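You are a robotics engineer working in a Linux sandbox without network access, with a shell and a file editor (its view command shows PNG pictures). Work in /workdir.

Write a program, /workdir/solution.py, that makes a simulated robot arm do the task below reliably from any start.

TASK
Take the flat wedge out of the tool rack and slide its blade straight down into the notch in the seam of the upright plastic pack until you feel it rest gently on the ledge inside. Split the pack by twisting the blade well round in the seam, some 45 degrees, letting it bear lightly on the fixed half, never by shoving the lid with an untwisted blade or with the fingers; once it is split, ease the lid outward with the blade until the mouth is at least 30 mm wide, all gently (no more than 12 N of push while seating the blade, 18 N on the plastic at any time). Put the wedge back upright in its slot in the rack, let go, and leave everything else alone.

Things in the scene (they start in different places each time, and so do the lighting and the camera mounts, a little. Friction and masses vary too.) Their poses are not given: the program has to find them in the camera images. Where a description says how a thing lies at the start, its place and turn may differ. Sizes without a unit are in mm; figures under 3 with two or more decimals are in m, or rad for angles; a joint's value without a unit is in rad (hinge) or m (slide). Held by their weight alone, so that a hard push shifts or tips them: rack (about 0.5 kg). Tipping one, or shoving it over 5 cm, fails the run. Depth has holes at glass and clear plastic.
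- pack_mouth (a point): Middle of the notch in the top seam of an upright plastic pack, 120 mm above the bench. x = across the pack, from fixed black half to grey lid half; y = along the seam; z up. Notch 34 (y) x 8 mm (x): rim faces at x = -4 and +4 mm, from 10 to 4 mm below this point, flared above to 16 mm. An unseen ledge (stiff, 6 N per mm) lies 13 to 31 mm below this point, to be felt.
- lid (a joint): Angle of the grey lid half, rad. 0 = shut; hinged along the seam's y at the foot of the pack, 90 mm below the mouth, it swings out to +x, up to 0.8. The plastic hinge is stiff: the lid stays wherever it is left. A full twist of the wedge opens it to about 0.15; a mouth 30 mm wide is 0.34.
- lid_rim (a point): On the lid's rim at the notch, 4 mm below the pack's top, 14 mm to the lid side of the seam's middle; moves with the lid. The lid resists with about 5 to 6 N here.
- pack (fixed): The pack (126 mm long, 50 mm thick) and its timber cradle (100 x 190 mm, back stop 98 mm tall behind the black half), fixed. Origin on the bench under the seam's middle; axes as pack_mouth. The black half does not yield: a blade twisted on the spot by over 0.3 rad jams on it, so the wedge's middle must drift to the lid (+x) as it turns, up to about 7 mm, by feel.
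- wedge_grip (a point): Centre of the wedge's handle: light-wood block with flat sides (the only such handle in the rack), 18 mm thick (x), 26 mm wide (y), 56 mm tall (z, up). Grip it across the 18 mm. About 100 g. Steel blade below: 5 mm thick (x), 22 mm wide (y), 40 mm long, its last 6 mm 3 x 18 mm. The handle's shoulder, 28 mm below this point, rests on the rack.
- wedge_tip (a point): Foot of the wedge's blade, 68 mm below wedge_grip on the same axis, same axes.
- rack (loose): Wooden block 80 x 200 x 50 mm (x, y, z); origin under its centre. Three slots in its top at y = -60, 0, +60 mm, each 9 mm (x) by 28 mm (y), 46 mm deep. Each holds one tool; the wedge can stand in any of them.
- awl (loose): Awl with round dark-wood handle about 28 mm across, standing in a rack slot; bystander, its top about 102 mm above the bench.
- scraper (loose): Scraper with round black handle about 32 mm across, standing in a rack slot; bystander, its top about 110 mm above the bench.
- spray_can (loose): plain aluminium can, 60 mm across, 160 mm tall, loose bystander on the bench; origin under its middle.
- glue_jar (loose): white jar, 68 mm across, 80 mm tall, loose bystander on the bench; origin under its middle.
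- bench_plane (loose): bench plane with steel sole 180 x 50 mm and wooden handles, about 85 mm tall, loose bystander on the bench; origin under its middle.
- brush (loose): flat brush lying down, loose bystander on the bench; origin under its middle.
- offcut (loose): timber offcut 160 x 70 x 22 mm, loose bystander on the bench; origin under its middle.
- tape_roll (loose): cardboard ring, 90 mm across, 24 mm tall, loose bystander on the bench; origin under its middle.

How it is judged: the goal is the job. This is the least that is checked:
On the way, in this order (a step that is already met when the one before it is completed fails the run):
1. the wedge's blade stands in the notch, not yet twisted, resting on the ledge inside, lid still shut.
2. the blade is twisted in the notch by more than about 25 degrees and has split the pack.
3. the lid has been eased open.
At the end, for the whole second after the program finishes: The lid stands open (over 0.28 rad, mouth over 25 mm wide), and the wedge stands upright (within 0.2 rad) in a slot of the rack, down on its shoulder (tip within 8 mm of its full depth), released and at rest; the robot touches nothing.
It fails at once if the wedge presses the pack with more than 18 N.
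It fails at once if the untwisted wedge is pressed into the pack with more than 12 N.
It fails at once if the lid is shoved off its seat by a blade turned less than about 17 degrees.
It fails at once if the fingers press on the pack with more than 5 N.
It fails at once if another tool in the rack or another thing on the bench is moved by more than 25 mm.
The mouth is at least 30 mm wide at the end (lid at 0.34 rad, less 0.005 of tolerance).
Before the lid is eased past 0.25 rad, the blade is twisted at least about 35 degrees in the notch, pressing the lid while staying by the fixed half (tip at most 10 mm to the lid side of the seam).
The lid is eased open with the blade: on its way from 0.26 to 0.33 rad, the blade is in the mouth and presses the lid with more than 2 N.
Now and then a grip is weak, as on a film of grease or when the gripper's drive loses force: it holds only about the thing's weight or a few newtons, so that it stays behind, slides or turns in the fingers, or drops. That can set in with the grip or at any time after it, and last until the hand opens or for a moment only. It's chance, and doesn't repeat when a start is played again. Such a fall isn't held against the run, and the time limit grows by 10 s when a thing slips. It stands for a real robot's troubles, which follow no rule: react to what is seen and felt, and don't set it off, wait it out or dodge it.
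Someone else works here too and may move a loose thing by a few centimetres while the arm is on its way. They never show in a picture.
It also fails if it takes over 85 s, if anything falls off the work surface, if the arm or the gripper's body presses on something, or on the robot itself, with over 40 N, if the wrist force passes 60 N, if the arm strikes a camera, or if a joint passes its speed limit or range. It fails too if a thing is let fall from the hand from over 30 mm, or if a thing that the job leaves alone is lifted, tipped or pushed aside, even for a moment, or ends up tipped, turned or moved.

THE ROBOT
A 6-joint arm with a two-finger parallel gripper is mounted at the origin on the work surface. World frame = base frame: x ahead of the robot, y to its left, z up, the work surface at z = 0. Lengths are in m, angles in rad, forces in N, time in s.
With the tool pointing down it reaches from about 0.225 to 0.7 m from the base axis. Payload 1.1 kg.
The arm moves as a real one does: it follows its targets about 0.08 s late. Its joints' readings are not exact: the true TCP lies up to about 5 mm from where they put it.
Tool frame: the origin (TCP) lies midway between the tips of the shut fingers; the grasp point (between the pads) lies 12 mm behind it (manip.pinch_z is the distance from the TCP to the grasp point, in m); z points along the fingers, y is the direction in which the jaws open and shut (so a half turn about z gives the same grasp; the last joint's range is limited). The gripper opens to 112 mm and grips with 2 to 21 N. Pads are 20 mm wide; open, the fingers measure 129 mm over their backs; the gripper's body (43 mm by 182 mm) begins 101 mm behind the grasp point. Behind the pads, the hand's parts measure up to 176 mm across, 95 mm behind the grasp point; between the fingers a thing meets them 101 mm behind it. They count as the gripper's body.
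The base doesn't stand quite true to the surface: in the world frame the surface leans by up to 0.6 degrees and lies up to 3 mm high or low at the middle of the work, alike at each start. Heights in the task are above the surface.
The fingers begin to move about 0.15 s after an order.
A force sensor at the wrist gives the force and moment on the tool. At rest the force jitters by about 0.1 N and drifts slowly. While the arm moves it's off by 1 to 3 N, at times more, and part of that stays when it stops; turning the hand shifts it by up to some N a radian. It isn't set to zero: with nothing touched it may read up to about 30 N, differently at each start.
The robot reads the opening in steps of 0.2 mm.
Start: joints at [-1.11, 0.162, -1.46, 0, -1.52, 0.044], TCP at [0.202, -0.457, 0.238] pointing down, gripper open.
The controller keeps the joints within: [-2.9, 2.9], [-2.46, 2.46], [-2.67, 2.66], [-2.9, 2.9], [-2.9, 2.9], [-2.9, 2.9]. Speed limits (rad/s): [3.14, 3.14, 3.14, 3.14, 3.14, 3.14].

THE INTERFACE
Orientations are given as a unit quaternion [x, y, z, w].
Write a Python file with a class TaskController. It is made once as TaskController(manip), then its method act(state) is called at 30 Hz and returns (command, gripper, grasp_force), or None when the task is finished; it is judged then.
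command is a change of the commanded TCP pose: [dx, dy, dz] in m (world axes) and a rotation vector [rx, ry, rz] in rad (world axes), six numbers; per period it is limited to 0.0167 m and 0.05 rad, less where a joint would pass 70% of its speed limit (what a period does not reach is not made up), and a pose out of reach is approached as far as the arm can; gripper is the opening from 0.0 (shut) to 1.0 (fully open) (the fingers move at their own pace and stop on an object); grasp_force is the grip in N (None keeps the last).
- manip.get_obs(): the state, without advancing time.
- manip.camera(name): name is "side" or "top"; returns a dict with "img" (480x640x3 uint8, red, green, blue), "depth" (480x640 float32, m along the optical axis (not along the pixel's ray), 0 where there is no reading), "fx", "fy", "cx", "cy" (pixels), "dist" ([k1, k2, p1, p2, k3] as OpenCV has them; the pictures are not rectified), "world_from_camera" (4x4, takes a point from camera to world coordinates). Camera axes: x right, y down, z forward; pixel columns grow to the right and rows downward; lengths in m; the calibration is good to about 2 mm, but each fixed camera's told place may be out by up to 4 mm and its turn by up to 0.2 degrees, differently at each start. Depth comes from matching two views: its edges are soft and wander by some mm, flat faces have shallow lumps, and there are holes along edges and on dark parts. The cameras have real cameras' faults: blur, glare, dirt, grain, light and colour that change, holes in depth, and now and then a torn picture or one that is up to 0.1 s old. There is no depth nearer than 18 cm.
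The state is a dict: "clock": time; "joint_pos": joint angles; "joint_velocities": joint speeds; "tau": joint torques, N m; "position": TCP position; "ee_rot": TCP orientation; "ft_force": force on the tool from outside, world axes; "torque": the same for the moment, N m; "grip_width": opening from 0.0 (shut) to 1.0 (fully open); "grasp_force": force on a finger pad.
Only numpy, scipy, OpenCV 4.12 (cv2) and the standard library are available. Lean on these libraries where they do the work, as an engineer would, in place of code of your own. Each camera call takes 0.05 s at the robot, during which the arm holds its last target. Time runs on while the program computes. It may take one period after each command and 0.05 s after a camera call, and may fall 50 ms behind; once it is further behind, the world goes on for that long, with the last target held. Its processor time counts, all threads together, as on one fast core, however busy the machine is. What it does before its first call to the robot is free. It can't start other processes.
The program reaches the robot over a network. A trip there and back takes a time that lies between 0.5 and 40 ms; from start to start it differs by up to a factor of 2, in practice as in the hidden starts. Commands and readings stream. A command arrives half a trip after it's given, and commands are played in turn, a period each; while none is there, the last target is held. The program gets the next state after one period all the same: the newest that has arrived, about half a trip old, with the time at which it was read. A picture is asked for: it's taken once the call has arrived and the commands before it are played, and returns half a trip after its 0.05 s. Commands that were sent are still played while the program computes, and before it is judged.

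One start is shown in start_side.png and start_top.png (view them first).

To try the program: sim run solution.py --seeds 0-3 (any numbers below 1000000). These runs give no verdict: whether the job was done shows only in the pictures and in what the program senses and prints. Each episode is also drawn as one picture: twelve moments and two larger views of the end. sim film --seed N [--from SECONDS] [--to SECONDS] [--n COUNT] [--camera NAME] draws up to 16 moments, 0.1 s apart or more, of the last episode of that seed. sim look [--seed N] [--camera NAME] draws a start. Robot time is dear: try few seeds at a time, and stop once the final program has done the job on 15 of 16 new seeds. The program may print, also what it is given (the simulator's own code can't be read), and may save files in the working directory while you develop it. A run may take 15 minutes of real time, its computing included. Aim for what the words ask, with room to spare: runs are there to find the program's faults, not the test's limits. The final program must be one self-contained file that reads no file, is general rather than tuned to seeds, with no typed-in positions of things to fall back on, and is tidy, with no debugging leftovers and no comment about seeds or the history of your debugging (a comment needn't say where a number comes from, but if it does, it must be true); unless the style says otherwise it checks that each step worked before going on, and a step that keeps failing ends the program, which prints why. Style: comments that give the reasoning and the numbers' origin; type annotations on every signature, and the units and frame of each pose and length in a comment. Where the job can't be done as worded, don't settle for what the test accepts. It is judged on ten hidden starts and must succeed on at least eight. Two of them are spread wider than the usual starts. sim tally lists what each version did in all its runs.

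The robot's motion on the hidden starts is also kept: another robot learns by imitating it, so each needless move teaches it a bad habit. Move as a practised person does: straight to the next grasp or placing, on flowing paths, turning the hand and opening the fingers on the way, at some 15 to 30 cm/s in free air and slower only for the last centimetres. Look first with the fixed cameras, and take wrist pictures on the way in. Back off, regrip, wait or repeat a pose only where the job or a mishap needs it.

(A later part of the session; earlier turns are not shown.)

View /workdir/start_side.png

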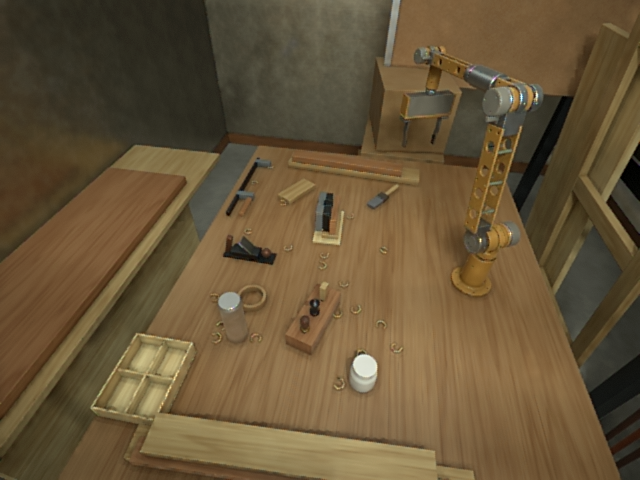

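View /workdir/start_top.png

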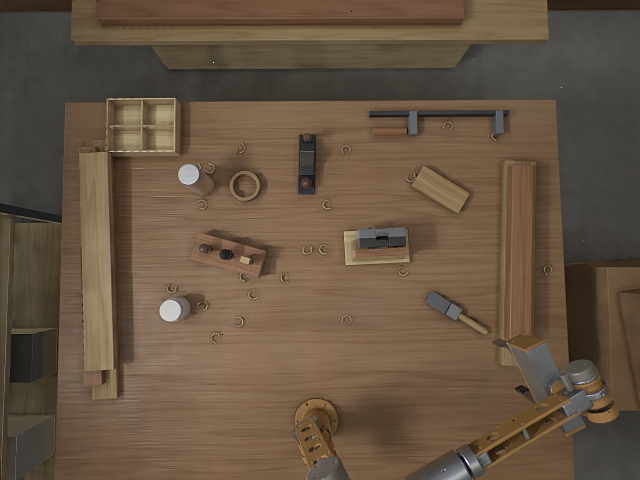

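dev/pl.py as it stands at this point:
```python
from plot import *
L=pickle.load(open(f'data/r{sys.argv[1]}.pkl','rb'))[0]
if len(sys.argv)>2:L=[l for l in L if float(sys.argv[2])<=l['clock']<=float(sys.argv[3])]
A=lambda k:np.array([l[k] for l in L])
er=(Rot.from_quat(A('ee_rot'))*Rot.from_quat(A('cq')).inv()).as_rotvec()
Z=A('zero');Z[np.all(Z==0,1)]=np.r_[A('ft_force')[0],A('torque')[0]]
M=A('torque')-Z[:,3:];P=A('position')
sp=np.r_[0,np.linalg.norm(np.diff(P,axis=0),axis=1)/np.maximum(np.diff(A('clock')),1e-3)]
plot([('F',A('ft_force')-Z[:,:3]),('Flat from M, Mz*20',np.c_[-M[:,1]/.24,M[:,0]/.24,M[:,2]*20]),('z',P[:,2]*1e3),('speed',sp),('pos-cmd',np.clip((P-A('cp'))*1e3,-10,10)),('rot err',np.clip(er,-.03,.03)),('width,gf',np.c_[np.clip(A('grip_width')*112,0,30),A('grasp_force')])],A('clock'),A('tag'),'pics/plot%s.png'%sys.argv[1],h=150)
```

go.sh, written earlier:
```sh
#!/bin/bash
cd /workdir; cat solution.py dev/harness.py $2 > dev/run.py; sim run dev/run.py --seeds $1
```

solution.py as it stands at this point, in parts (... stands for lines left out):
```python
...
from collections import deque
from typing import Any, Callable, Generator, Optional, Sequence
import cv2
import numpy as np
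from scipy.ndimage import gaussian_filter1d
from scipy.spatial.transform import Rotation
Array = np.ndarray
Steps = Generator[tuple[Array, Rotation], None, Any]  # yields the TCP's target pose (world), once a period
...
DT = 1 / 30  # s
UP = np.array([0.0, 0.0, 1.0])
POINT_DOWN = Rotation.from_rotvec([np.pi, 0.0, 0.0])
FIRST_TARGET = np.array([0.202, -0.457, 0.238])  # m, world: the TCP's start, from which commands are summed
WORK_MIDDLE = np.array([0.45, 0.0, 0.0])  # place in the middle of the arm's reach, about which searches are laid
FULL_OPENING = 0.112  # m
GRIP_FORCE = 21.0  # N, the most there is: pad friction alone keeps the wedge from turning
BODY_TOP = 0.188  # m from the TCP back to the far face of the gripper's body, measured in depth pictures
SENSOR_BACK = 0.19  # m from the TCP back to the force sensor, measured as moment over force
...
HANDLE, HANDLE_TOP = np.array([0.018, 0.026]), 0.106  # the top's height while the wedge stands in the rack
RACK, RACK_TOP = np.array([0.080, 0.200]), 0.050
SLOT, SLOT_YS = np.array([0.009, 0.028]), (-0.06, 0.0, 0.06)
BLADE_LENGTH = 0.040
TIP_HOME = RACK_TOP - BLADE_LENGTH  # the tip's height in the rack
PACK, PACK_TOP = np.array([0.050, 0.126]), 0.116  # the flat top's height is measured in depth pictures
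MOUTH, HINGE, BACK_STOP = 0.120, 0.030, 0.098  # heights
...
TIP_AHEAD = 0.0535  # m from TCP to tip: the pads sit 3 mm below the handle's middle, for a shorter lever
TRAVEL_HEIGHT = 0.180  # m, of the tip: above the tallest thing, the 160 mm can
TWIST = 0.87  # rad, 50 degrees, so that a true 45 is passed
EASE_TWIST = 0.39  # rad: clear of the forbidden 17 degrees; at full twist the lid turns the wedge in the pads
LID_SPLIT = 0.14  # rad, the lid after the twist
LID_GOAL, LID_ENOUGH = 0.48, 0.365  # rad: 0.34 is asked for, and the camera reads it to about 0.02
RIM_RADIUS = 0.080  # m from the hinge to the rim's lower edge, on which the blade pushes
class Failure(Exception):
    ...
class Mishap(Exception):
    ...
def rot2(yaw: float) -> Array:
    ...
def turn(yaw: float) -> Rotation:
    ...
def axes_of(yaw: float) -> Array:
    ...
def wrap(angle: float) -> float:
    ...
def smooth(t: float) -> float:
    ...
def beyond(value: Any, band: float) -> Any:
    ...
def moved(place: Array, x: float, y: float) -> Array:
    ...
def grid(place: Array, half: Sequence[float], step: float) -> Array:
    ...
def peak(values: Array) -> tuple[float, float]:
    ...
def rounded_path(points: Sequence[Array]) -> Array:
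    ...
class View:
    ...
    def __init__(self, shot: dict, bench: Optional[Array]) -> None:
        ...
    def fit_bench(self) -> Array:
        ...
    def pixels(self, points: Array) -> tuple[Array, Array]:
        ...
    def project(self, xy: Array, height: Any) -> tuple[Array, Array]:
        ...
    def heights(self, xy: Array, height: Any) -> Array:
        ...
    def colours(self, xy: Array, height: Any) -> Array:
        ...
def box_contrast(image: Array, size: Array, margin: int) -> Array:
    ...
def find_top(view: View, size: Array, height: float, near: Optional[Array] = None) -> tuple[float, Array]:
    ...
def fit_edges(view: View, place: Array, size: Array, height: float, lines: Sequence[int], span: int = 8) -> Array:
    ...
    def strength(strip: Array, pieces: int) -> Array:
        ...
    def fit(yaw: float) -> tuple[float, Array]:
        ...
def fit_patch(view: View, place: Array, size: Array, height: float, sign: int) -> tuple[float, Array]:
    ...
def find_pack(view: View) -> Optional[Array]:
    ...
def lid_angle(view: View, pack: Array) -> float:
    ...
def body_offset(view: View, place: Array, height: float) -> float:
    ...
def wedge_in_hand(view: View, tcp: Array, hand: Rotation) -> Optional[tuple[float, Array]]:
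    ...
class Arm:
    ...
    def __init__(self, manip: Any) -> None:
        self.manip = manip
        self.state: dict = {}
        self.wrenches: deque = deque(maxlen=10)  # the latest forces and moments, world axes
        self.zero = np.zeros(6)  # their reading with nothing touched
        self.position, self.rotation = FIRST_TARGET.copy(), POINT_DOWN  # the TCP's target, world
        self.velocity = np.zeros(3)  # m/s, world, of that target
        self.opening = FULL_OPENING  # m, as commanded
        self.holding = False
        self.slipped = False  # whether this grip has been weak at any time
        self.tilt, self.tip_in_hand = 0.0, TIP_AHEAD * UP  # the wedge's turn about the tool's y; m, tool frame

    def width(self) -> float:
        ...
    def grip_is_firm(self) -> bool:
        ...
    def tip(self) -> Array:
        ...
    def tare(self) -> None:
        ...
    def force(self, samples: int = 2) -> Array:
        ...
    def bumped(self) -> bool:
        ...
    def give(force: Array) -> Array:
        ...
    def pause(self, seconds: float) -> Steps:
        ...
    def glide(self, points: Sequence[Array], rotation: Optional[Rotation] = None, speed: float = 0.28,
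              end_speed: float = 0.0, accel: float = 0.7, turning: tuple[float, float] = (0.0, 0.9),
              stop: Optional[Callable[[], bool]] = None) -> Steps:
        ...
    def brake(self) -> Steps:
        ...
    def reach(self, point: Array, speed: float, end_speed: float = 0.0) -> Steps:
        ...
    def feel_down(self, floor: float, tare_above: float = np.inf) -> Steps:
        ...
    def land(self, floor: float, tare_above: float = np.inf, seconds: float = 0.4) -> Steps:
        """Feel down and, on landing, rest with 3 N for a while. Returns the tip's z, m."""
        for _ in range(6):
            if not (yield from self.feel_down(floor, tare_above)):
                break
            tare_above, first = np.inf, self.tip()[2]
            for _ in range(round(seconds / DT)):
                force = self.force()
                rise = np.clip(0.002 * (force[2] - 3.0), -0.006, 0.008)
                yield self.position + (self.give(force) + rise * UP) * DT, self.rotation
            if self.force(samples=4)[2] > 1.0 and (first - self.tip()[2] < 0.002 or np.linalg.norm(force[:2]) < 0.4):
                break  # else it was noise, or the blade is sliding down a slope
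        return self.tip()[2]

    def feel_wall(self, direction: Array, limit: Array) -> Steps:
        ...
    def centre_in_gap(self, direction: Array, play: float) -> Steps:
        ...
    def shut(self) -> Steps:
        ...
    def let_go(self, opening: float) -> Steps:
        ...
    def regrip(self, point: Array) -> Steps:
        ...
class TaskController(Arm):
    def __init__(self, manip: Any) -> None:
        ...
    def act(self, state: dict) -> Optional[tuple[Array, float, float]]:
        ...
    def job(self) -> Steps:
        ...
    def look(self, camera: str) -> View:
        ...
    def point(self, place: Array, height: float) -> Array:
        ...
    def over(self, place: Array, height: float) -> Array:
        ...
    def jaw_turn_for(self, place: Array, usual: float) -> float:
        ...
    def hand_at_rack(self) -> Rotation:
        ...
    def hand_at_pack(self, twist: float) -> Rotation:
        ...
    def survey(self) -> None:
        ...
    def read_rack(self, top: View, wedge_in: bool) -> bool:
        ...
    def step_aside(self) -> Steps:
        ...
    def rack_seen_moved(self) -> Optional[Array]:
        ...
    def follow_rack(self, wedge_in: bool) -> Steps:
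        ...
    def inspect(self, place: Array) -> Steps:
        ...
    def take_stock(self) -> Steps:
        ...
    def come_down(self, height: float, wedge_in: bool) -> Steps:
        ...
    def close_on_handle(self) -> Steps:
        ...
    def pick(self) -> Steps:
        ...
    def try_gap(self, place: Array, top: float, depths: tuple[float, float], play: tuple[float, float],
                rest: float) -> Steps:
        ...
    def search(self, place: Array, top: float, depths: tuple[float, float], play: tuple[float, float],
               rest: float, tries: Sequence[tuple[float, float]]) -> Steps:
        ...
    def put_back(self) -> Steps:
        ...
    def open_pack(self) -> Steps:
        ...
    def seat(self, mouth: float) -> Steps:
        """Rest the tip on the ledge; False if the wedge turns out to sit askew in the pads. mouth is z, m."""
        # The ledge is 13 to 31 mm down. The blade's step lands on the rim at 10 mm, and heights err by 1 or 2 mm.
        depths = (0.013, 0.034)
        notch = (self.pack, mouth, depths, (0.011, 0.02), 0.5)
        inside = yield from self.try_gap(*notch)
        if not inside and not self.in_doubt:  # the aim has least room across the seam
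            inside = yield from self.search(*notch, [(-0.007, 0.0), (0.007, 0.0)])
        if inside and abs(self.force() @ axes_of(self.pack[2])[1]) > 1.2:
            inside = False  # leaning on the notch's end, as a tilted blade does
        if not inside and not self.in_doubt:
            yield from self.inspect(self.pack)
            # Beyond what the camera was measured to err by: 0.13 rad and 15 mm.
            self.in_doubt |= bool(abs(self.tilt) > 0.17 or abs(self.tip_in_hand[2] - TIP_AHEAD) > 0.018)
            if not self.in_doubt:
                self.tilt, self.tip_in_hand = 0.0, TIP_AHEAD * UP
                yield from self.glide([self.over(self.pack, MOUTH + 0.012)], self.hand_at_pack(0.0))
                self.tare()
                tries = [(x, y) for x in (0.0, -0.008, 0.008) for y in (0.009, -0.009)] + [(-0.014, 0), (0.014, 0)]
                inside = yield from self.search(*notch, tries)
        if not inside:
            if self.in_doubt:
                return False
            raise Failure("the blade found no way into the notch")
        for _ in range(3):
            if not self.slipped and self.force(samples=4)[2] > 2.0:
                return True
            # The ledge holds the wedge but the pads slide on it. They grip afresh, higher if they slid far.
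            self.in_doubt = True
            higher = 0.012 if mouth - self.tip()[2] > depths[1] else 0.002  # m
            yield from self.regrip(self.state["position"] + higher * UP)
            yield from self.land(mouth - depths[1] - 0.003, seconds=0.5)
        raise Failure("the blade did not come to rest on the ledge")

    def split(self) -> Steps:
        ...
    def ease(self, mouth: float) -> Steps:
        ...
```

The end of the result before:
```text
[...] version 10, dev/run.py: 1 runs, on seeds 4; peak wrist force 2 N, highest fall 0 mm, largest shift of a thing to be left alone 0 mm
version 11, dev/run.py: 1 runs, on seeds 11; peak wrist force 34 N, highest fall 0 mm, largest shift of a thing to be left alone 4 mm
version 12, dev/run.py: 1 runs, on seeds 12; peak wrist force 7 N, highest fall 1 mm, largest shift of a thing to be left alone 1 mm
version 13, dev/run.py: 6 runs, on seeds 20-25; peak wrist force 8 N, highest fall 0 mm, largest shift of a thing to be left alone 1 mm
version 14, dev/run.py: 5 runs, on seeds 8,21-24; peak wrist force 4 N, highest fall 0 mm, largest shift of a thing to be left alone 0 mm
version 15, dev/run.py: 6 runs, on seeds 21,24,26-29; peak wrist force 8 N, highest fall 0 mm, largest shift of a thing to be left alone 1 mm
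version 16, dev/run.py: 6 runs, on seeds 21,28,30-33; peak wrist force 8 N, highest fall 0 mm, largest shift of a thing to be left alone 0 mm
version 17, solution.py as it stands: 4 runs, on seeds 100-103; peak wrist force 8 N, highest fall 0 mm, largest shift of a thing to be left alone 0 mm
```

```bash
cd /workdir && cat dev/harness.py; cat > dev/f6.py <<'E'

_T6 = TaskController
class TaskController(_T6):
    def act(self, state):
        d, s = self.in_doubt, self.slipped
        r = super().act(state)
        if (d, s) != (self.in_doubt, self.slipped):
            print("flag", round(state["clock"],2), "doubt", self.in_doubt, "slip", self.slipped, "gf", round(state["grasp_force"],2), "w", round(self.width()*1e3,1))
        return r
    def ease(self, mouth):
        l=self.lid
        yield from super().ease(mouth)
        print("ease", round(self.state["clock"],2), l, self.lid, self.in_doubt)
    def inspect(self, place):
        yield from super().inspect(place)
        print("inspect", round(self.state["clock"],2), self.tilt, self.tip_in_hand)
    def try_gap(self, place, top, *a):
        r = yield from super().try_gap(place, top, *a)
        print("gap", round(self.state["clock"],2), r, round((top-self.tip()[2])*1e3,1))
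        return r
E
dev/go.sh 103 dev/f6.py; ls -t data | head -2
```

```text

import pickle as _pk, os as _os
np.set_printoptions(suppress=True, precision=4, linewidth=200)
_Base = TaskController
class _M:
    def __init__(s, m, o): s.m=m; s.o=o; s.pinch_z=m.pinch_z
    def camera(s, n):
        c=s.m.camera(n); s.o._pics.append((n, s.o.state, c)); return c
    def get_obs(s): return s.m.get_obs()
class TaskController(_Base):
    def __init__(s, m):
        s._log=[]; s._pics=[]; s._raw=m; super().__init__(_M(m, s))
    def _hook(s, st, r, names): return r
    def act(s, st):
        try: r=super().act(st)
        except Exception:
            import traceback; print(traceback.format_exc()); r=None
        if st['clock']>80: r=None
        g=s.steps; names=[]
        while g is not None and getattr(g,'gi_frame',None) is not None:
            names.append(g.gi_code.co_name); g=g.gi_yieldfrom
        if r is not None: r=s._hook(st, r, names)
        s._log.append(dict(st, cp=s.position.copy(), cq=s.rotation.as_quat(), tag='.'.join(n[:5] for n in names[1:]), zero=s.zero.copy()))
        if r is None:
            for n in ('top','side'): s._pics.append((n, st, s._raw.camera(n)))
            i=0
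            while _os.path.exists(f'/workdir/data/r{i}.pkl'): i+=1
            _pk.dump((s._log, s._pics), open(f'/workdir/data/r{i}.pkl','wb'))
            print('log', i, 'end %.1f' % st['clock'])
        return r
seed 103: ran (35.85 s, 0.08 s of it while the program computed)
  peaks (forces smoothed over 0.04 s; joint_speed as a share of its limit): {'wrist_N': 7.67, 'joint_speed': 0.41}
  printed:
    gap 12.33 True 18.0
    flag 12.33 doubt True slip False gf 20.96 w 18.0
    ease 19.33 0.14 0.48172590667742715 True
    inspect 22.27 0.010000000000000897 [0.002 0.    0.065]
    gap 30.53 True 48.5
    Done at try 1: the lid stands at 0.48 rad and the wedge is in the rack.
    log 39 end 34.3
seed 103 drawn, picture: /workdir/pics/film_58_103.png
1 run
r39.pkl
r38.pkl
```

```bash
cd /workdir && python3 dev/pl.py 39 9 20; python3 - <<'E'
import pickle,numpy as np
np.set_printoptions(suppress=True,precision=2,linewidth=200)
L,P=pickle.load(open('data/r39.pkl','rb'))
for s in L:
    if 10.6<s['clock']<13.6: print(round(s['clock'],2),s['tag'],np.round(s['position']*1e3,1),np.round(s['cp'][2]*1e3,1),s['ft_force']-s['zero'][:3],round(s['grasp_force'],1))
E
```

View /workdir/pics/plot39.png

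```text
10.63 open_.seat.try_g.try_g.land.feel_ [ 565.4 -293.5  168.1] 165.2 [-1.   -0.33 -0.13] 21.0
10.67 open_.seat.try_g.try_g.land.feel_ [ 565.4 -293.5  167.3] 164.6 [-1.78 -0.41  0.09] 21.0
10.7 open_.seat.try_g.try_g.land.feel_ [ 565.4 -293.5  166.5] 164.1 [-1.23 -0.31  0.31] 21.0
10.73 open_.seat.try_g.try_g.land.feel_ [ 565.2 -293.7  166.1] 163.8 [-2.1  -0.14  1.72] 21.0
10.77 open_.seat.try_g.try_g.land.feel_ [ 565.2 -293.8  166. ] 165.5 [-2.58  0.13  2.91] 21.0
10.8 open_.seat.try_g.try_g.land [ 565.  -294.3  165.6] 165.5 [-3.64  0.28  3.32] 21.0
10.83 open_.seat.try_g.try_g.land [ 564.9 -294.6  165.4] 165.4 [-2.56 -0.5   0.94] 21.0
10.87 open_.seat.try_g.try_g.land [ 564.9 -294.8  164.8] 165.3 [-1.91 -1.15  0.08] 21.0
10.9 open_.seat.try_g.try_g.land [ 564.7 -294.6  164.4] 165.1 [-1.97 -0.9  -0.  ] 21.0
10.93 open_.seat.try_g.try_g.land [ 564.7 -294.4  164.1] 164.9 [-2.09 -1.02  0.12] 21.0
10.97 open_.seat.try_g.try_g.land [ 564.6 -294.1  163.5] 164.7 [-1.78 -1.31  0.42] 21.0
11.0 open_.seat.try_g.try_g.land [ 564.5 -293.7  162.9] 164.5 [-2.15 -0.97 -0.05] 21.0
11.03 open_.seat.try_g.try_g.land [ 564.4 -293.4  162.4] 164.3 [-2.13 -1.27  0.45] 21.0
11.07 open_.seat.try_g.try_g.land [ 564.3 -293.3  162.1] 164.1 [-1.5  -0.79 -0.12] 21.0
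11.1 open_.seat.try_g.try_g.land [ 564.3 -293.3  162. ] 163.9 [-1.41 -0.54 -0.04] 21.0
11.13 open_.seat.try_g.try_g.land [ 564.2 -293.3  162. ] 163.7 [-1.26 -0.52 -0.36] 21.0
11.17 open_.seat.try_g.try_g.land [ 564.2 -293.3  162.1] 163.5 [-1.12 -0.31 -0.34] 21.0
11.2 open_.seat.try_g.try_g.land [ 564.2 -293.4  162.2] 163.3 [-1.03 -0.04 -0.31] 21.0
11.23 open_.seat.try_g.try_g.land [ 564.1 -293.4  162.4] 163.1 [-1.07 -0.25 -0.32] 21.0
11.27 open_.seat.try_g.try_g.land [ 564.1 -293.4  162.5] 162.9 [-0.81 -0.61 -0.13] 21.0
11.3 open_.seat.try_g.try_g.land.feel_ [ 564.1 -293.5  162.7] 162.2 [-0.67 -0.41 -0.24] 21.0
11.33 open_.seat.try_g.try_g.land.feel_ [ 564.1 -293.5  162.7] 161.4 [-0.82 -0.31 -0.12] 21.0
11.37 open_.seat.try_g.try_g.land.feel_ [ 564.1 -293.5  162.7] 160.6 [-0.88  0.08  0.3 ] 21.0
11.4 open_.seat.try_g.try_g.land.feel_ [ 564.1 -293.6  162.5] 159.9 [-0.66  0.21  0.19] 21.0
11.43 open_.seat.try_g.try_g.land.feel_ [ 564.  -293.7  162. ] 159.1 [-0.51  0.18 -0.02] 21.0
11.47 open_.seat.try_g.try_g.land.feel_ [ 564.  -293.7  161.3] 158.3 [-0.26 -0.22 -0.17] 21.0
11.5 open_.seat.try_g.try_g.land.feel_ [ 564.  -293.7  160.6] 157.6 [ 0.08 -0.23 -0.39] 21.0
11.53 open_.seat.try_g.try_g.land.feel_ [ 564.  -293.8  160. ] 156.8 [-0.01  0.04  0.18] 21.0
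11.57 open_.seat.try_g.try_g.land.feel_ [ 563.9 -293.9  159.3] 156.0 [-0.77 -0.04 -0.02] 21.0
11.6 open_.seat.try_g.try_g.land.feel_ [ 563.9 -294.1  158.7] 155.3 [-0.92  0.19 -0.55] 21.0
11.63 open_.seat.try_g.try_g.land.feel_ [ 563.9 -294.2  158.1] 154.5 [-0.42  0.2  -0.23] 21.0
11.67 open_.seat.try_g.try_g.land.feel_ [ 563.9 -294.2  157.5] 153.7 [-0.41 -0.01 -1.02] 21.0
11.7 open_.seat.try_g.try_g.land.feel_ [ 563.9 -294.3  156.9] 153.0 [-0.6  -0.33 -0.5 ] 21.0
11.73 open_.seat.try_g.try_g.land.feel_ [ 563.9 -294.4  156.3] 152.2 [-0.77 -0.14  0.11] 21.0
11.77 open_.seat.try_g.try_g.land.feel_ [ 563.9 -294.4  156.1] 151.4 [-0.4  -0.22  1.68] 21.0
11.8 open_.seat.try_g.try_g.land.feel_ [ 563.9 -294.4  156. ] 155.5 [-0.42 -0.06  2.54] 21.0
11.83 open_.seat.try_g.try_g.land [ 563.9 -294.3  155.7] 155.5 [-0.61  0.04  2.81] 21.0
11.87 open_.seat.try_g.try_g.land [ 563.9 -294.3  155.8] 155.4 [-0.27 -0.17  2.69] 21.0
11.9 open_.seat.try_g.try_g.land [ 563.9 -294.3  155.9] 155.4 [-0.21 -0.29  2.88] 21.0
11.93 open_.seat.try_g.try_g.land [ 563.9 -294.3  155.8] 155.4 [-0.38  0.06  2.66] 21.0
11.97 open_.seat.try_g.try_g.land [ 563.9 -294.3  155.9] 155.4 [-0.4  -0.03  2.69] 21.0
12.0 open_.seat.try_g.try_g.land [ 563.9 -294.3  155.8] 155.4 [-0.25 -0.32  2.67] 21.0
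12.03 open_.seat.try_g.try_g.land [ 563.8 -294.3  155.9] 155.3 [-0.08 -0.4   2.32] 21.0
12.07 open_.seat.try_g.try_g.land [ 563.8 -294.3  156. ] 155.3 [ 0.09 -0.74  2.14] 21.0
12.1 open_.seat.try_g.try_g.land [ 563.7 -294.3  156. ] 155.2 [ 0.19 -0.29  1.9 ] 21.0
12.13 open_.seat.try_g.try_g.land [ 563.5 -294.3  156. ] 155.1 [ 0.08 -0.23  2.02] 21.0
12.17 open_.seat.try_g.try_g.land [ 563.4 -294.3  156. ] 155.1 [ 0.04 -0.27  1.75] 21.0
12.2 open_.seat.try_g.try_g.land [ 563.3 -294.3  156. ] 155.0 [-0.1  -0.16  1.92] 21.0
12.23 open_.seat.try_g.try_g.land [ 563.2 -294.3  156.1] 154.9 [ 0.08 -0.45  1.65] 21.0
12.27 open_.seat.try_g.try_g.land [ 563.2 -294.3  156.1] 154.8 [-0.06 -0.39  1.67] 21.0
12.3 open_.seat.try_g.try_g.land [ 563.2 -294.3  156.1] 154.7 [-0.25 -0.21  1.46] 21.0
12.33 open_.seat.regri.let_g [ 563.2 -294.3  156.1] 154.7 [-0.21 -0.33  1.62] 21.0
12.37 open_.seat.regri.let_g [ 563.2 -294.3  156. ] 154.7 [-0.22 -0.16  1.93] 21.0
12.4 open_.seat.regri.let_g [ 563.2 -294.4  156. ] 154.7 [-0.21 -0.15  1.96] 21.0
12.43 open_.seat.regri.let_g [ 563.2 -294.4  156. ] 154.7 [-0.17  0.01  2.09] 21.0
12.47 open_.seat.regri.let_g [ 563.2 -294.4  156. ] 154.7 [-0.06  0.04  2.12] 21.0
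12.5 open_.seat.regri.let_g [ 563.2 -294.4  156. ] 154.7 [-0.35  0.2   1.94] 4.0
12.53 open_.seat.regri.let_g [ 563.  -294.4  155.7] 154.7 [-0.23  0.19  1.14] 0.0
12.57 open_.seat.regri.let_g [ 562.9 -294.4  155.3] 154.7 [-0.47 -0.31  0.79] 0.0
12.6 open_.seat.regri.let_g [ 562.9 -294.6  155.2] 154.7 [-0.35 -0.08  0.86] 0.0
12.63 open_.seat.regri.glide [ 562.8 -294.9  155.1] 154.8 [-0.22 -0.63  1.01] 0.0
12.67 open_.seat.regri.glide [ 562.7 -295.   155. ] 155.1 [-0.4  -0.26  1.18] 0.0
12.7 open_.seat.regri.glide [ 562.8 -294.9  154.9] 155.7 [-0.45 -0.25  0.9 ] 0.0
12.73 open_.seat.regri.glide [ 562.7 -294.8  154.9] 156.4 [-0.44 -0.23  0.81] 0.0
12.77 open_.seat.regri.glide [ 562.5 -294.9  155. ] 157.1 [-0.41 -0.3   0.22] 0.0
12.8 open_.seat.regri.glide [ 562.3 -294.7  155.4] 157.7 [-0.53 -0.68  0.27] 0.0
12.83 open_.seat.regri.glide [ 562.1 -294.6  156. ] 158.0 [-0.3   0.27  0.72] 0.0
12.87 open_.seat.regri.glide [ 562.1 -294.6  156.8] 158.1 [-0.63  0.2   1.08] 0.0
12.9 open_.seat.regri.pause [ 562.1 -294.7  157.4] 158.1 [-1.1  -0.56  1.18] 0.0
12.93 open_.seat.regri.pause [ 562.4 -294.7  157.8] 158.1 [-0.87 -0.21  1.5 ] 0.0
12.97 open_.seat.regri.pause [ 562.6 -294.8  158.1] 158.1 [-0.37  0.01  1.21] 0.0
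13.0 open_.seat.regri.pause [ 562.8 -295.   158.2] 158.1 [-0.29 -0.24  0.96] 0.0
13.03 open_.seat.regri.pause [ 562.9 -295.   158.2] 158.1 [-0.43 -0.15  0.88] 0.0
13.07 open_.seat.regri.pause [ 563.  -295.   158.2] 158.1 [-0.25 -0.01  0.88] 0.0
13.1 open_.seat.regri.shut [ 563.  -295.   158.2] 158.1 [-0.01 -0.08  1.17] 0.0
13.13 open_.seat.regri.shut [ 563.  -295.1  158.2] 158.1 [-0.07 -0.    0.92] 0.0
13.17 open_.seat.regri.shut [ 563.  -295.   158.2] 158.1 [-0.12  0.14  1.17] 0.0
13.2 open_.seat.regri.shut [ 563.  -295.   158.2] 158.1 [-0.13  0.24  0.97] 0.0
13.23 open_.seat.regri.shut [ 563.  -295.1  158.2] 158.1 [-0.18  0.23  1.07] 0.0
13.27 open_.seat.regri.shut [ 563.  -295.1  158.2] 158.1 [-0.11  0.02  1.16] 0.1
13.3 open_.seat.regri.shut [ 563.  -295.   158.2] 158.1 [ 0.03 -0.11  1.05] 0.0
13.33 open_.seat.regri.shut [ 562.9 -295.   158.2] 158.1 [ 0.1  -0.06  1.18] 0.1
13.37 open_.seat.regri.shut [ 563.  -295.   158.2] 158.1 [0.1  0.04 1.34] 0.0
13.4 open_.seat.regri.shut [ 563.  -294.9  158.2] 158.1 [-0.22  0.08  0.95] 0.0
13.43 open_.seat.regri.shut [ 563.1 -294.9  158.2] 158.1 [-0.11  0.05  1.11] 0.0
13.47 open_.seat.regri.shut [ 563.2 -294.9  158.2] 158.1 [-0.21  0.08  1.  ] 0.0
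13.5 open_.seat.regri.shut [ 563.3 -294.9  158.2] 158.1 [-0.46  0.07  1.12] 0.0
13.53 open_.seat.regri.shut [ 563.4 -294.8  158.2] 158.1 [-0.25 -0.07  1.19] 0.0
13.57 open_.seat.land.feel_ [ 563.6 -294.8  158.2] 157.3 [-0.38 -0.3   1.08] 21.0
```

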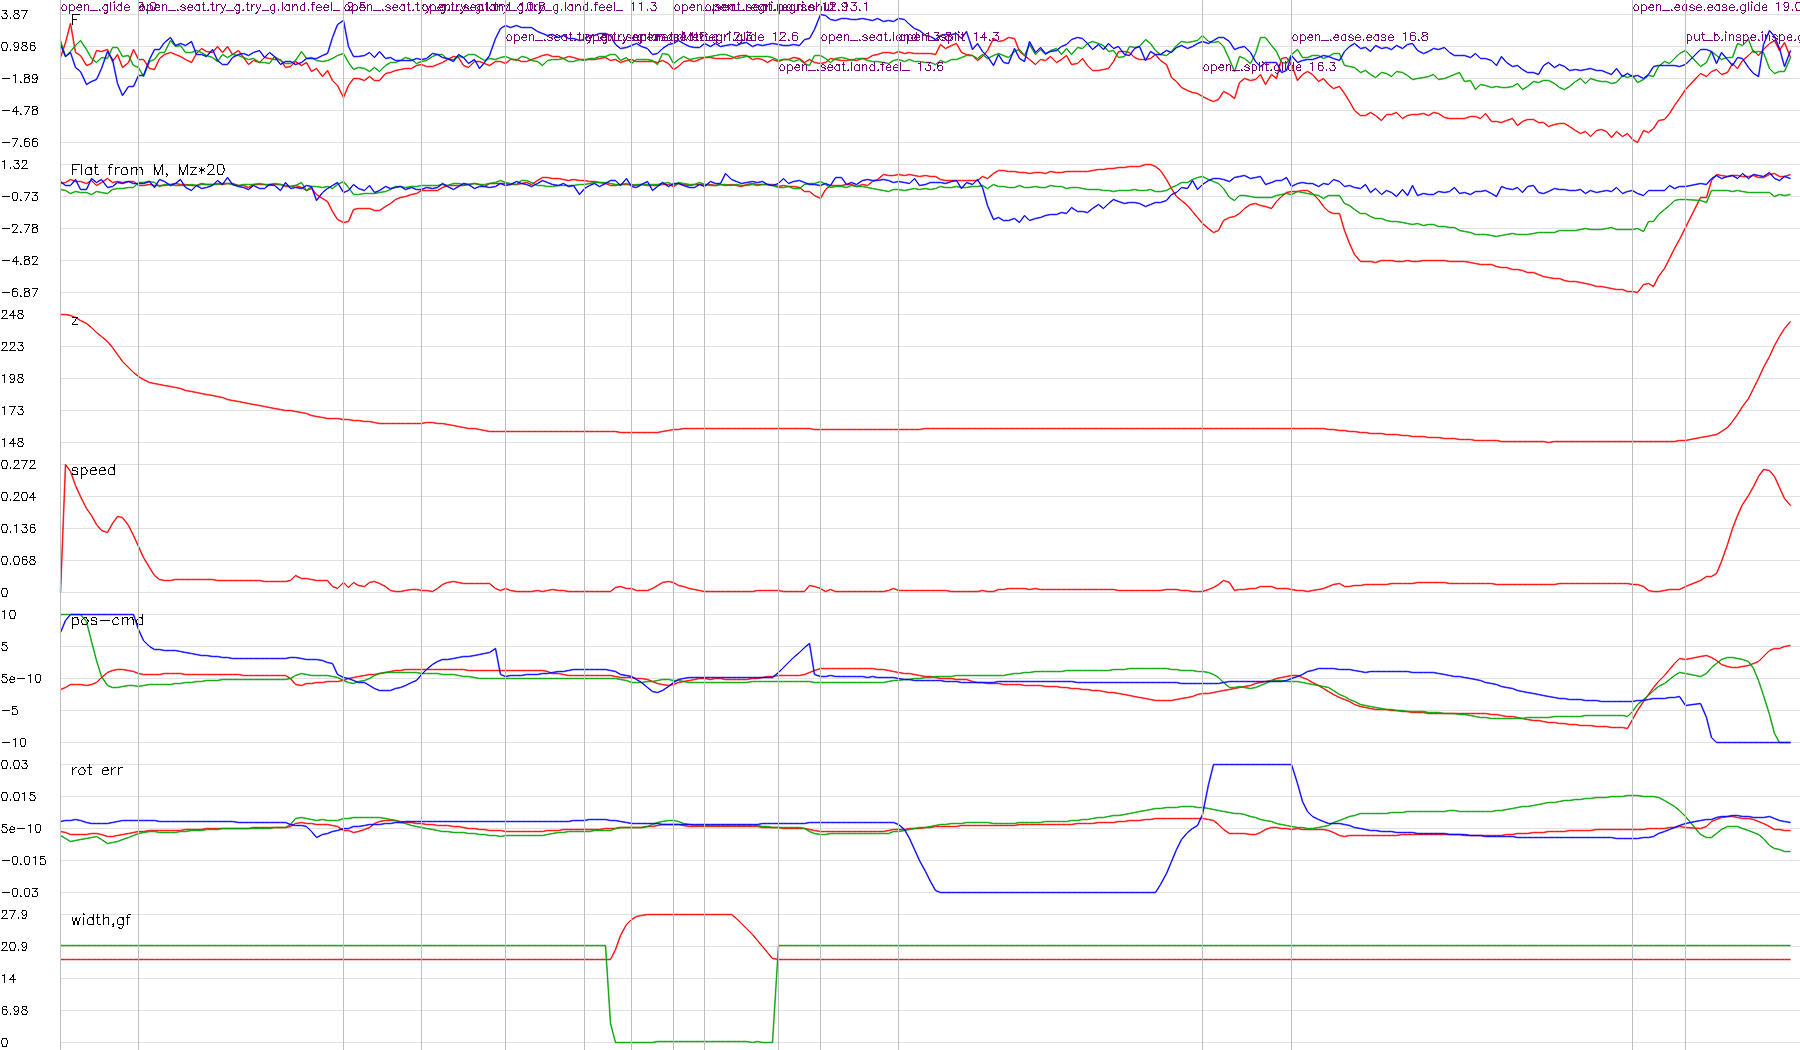

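```bash
cd /workdir && python3 - <<'E'
s=open('solution.py').read()
def rep(a,b):
    global s
    assert s.count(a)==1,(a,s.count(a))
    s=s.replace(a,b)
rep("""        self.slipped = False  # whether this grip has been weak at any time
""","""        self.slipped = False  # whether this grip has been weak at any time
        self.sank = 0.0  # m, how far the hand went on sinking after its last landing
""")
rep("rise = np.clip(0.002 * (force[2] - 3.0), -0.006, 0.008)","rise = np.clip(0.003 * (force[2] - 3.0), -0.006, 0.008)")
rep("""            if self.force(samples=4)[2] > 1.0 and (first - self.tip()[2] < 0.002 or np.linalg.norm(force[:2]) < 0.4):
""","""            self.sank = first - self.tip()[2]
            if self.force(samples=4)[2] > 1.0 and (self.sank < 0.002 or np.linalg.norm(force[:2]) < 0.4):
""")
rep("""            if not self.slipped and self.force(samples=4)[2] > 2.0:
                return True
""","""            # A low force alone may be the soft arm settling; if the pads slide, the hand also sinks.
            if not self.slipped and self.force(samples=4)[2] > (1.0 if self.sank < 0.001 else 2.0):
                return True
""")
open('solution.py','w').write(s)
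E
sim run solution.py --seeds 103-107 | grep -v drawn
```

```text
seed 103: ran (26.88 s)
  peaks (forces smoothed over 0.04 s; joint_speed as a share of its limit): {'wrist_N': 7.53, 'joint_speed': 0.39}
  printed:
    Done at try 1: the lid stands at 0.49 rad and the wedge is in the rack.
seed 104: ran (27.97 s)
  peaks (forces smoothed over 0.04 s; joint_speed as a share of its limit): {'wrist_N': 7.5, 'joint_speed': 0.41}
  printed:
    Done at try 1: the lid stands at 0.46 rad and the wedge is in the rack.
seed 105: ran (40.66 s, 0.05 s of it while the program computed)
  peaks (forces smoothed over 0.04 s; joint_speed as a share of its limit): {'wrist_N': 7.42, 'joint_speed': 0.41}
  printed:
    Done at try 1: the lid stands at 0.46 rad and the wedge is in the rack.
seed 106: ran (23.88 s, 0.07 s of it while the program computed)
  peaks (forces smoothed over 0.04 s; joint_speed as a share of its limit): {'wrist_N': 7.51, 'joint_speed': 0.41}
  printed:
    Done at try 1: the lid stands at 0.42 rad and the wedge is in the rack.
seed 107: ran (26.72 s)
  peaks (forces smoothed over 0.04 s; joint_speed as a share of its limit): {'wrist_N': 7.53, 'joint_speed': 0.4}
  printed:
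    Done at try 1: the lid stands at 0.47 rad and the wedge is in the rack.
5 run
```

```bash
cd /workdir && dev/go.sh 104-105 dev/f6.py | grep -v drawn; cat > dev/tl.py <<'E'
import pickle,sys
for n in sys.argv[1:]:
    L,P=pickle.load(open(f'data/r{n}.pkl','rb'))
    last=None;o=[]
    for s in L:
        if s['tag']!=last: o.append('%.1f %s'%(s['clock'],s['tag'])); last=s['tag']
    print(n,' | '.join(o))
E
python3 dev/tl.py 40 41
```

```text
seed 104: ran (26.73 s, 0.07 s of it while the program computed)
  peaks (forces smoothed over 0.04 s; joint_speed as a share of its limit): {'wrist_N': 7.47, 'joint_speed': 0.4}
  printed:
    gap 10.14 True 20.9
    ease 15.14 0.14 0.4885895195834551 False
    gap 24.16 True 39.6
    Done at try 1: the lid stands at 0.47 rad and the wedge is in the rack.
    log 40 end 25.3
seed 105: ran (40.73 s)
  peaks (forces smoothed over 0.04 s; joint_speed as a share of its limit): {'wrist_N': 7.44, 'joint_speed': 0.42}
  printed:
    gap 14.58 True 17.1
    ease 19.45 0.14 0.4877198356512093 False
    gap 24.52 False -4.1
    flag 24.52 doubt True slip False gf 20.99 w 18.0
    inspect 27.48 0.010000000000000897 [0.0044 0.     0.055 ]
    gap 35.38 True 41.0
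    Done at try 1: the lid stands at 0.46 rad and the wedge is in the rack.
    log 41 end 39.2
2 run
40 0.0 pick.come_.glide | 2.4 pick.reach.glide | 3.3 pick.close.pause | 3.4 pick.close | 3.9 pick.close.glide | 4.2 pick.close.shut | 4.7 pick.glide | 5.4 open_.glide | 7.7 open_.seat.try_g.try_g.land.feel_ | 9.6 open_.seat.try_g.try_g.land | 10.1 open_.split | 12.1 open_.split.glide | 12.6 open_.ease.ease | 14.9 open_.ease.ease.glide | 15.1 put_b.come_.glide | 17.4 put_b.reach.glide | 17.9 put_b.try_g.try_g.land.feel_ | 18.9 put_b.try_g.try_g.land | 19.0 put_b.try_g.try_g.glide | 19.2 put_b.try_g.try_g.centr.feel_ | 20.4 put_b.try_g.try_g.centr.glide | 20.7 put_b.try_g.try_g.centr.feel_ | 22.0 put_b.try_g.try_g.centr.glide | 22.3 put_b.try_g.try_g.land.feel_ | 24.1 put_b.try_g.try_g.land | 24.2 put_b.let_g | 24.4 put_b.glide | 25.3 
41 0.0 pick.come_.glide | 2.3 pick.reach.glide | 3.2 pick.close.pause | 3.3 pick.close | 4.2 pick.close.glide | 4.4 pick.close.shut | 4.7 pick.glide | 5.4 open_.glide | 7.8 open_.seat.try_g.try_g.land.feel_ | 9.2 open_.seat.try_g.try_g.land | 9.7 open_.seat.try_g.try_g.glide | 9.9 open_.seat.try_g.try_g.centr.feel_ | 11.1 open_.seat.try_g.try_g.centr.glide | 11.4 open_.seat.try_g.try_g.centr.feel_ | 13.0 open_.seat.try_g.try_g.centr.glide | 13.4 open_.seat.try_g.try_g.land.feel_ | 14.1 open_.seat.try_g.try_g.land | 14.6 open_.split | 16.5 open_.split.glide | 17.1 open_.ease.ease | 19.2 open_.ease.ease.glide | 19.4 put_b.come_.glide | 21.8 put_b.reach.glide | 22.4 put_b.try_g.try_g.land.feel_ | 23.1 put_b.try_g.try_g.land | 23.1 put_b.try_g.try_g.glide | 23.4 put_b.try_g.try_g.centr.feel_ | 24.1 put_b.try_g.try_g.centr.glide | 24.5 put_b.inspe.inspe.glide | 27.2 put_b.inspe.inspe.pause | 27.5 put_b.come_.glide | 29.9 put_b.reach.glide | 30.4 put_b.try_g.try_g.land.feel_ | 33.2 put_b.try_g.try_g.land | 33.3 put_b.try_g.try_g.glide | 33.6 put_b.try_g.try_g.centr.feel_ | 34.6 put_b.try_g.try_g.centr.glide | 34.9 put_b.try_g.try_g.land.feel_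 | 35.3 put_b.try_g.try_g.land | 35.4 put_b.let_g | 35.6 put_b.pause | 36.0 put_b.let_g | 36.3 put_b.glide | 37.1 take_.let_g | 37.4 take_.step_.brake | 37.5 take_.step_.glide | 39.0 take_.step_.pause | 39.2
```

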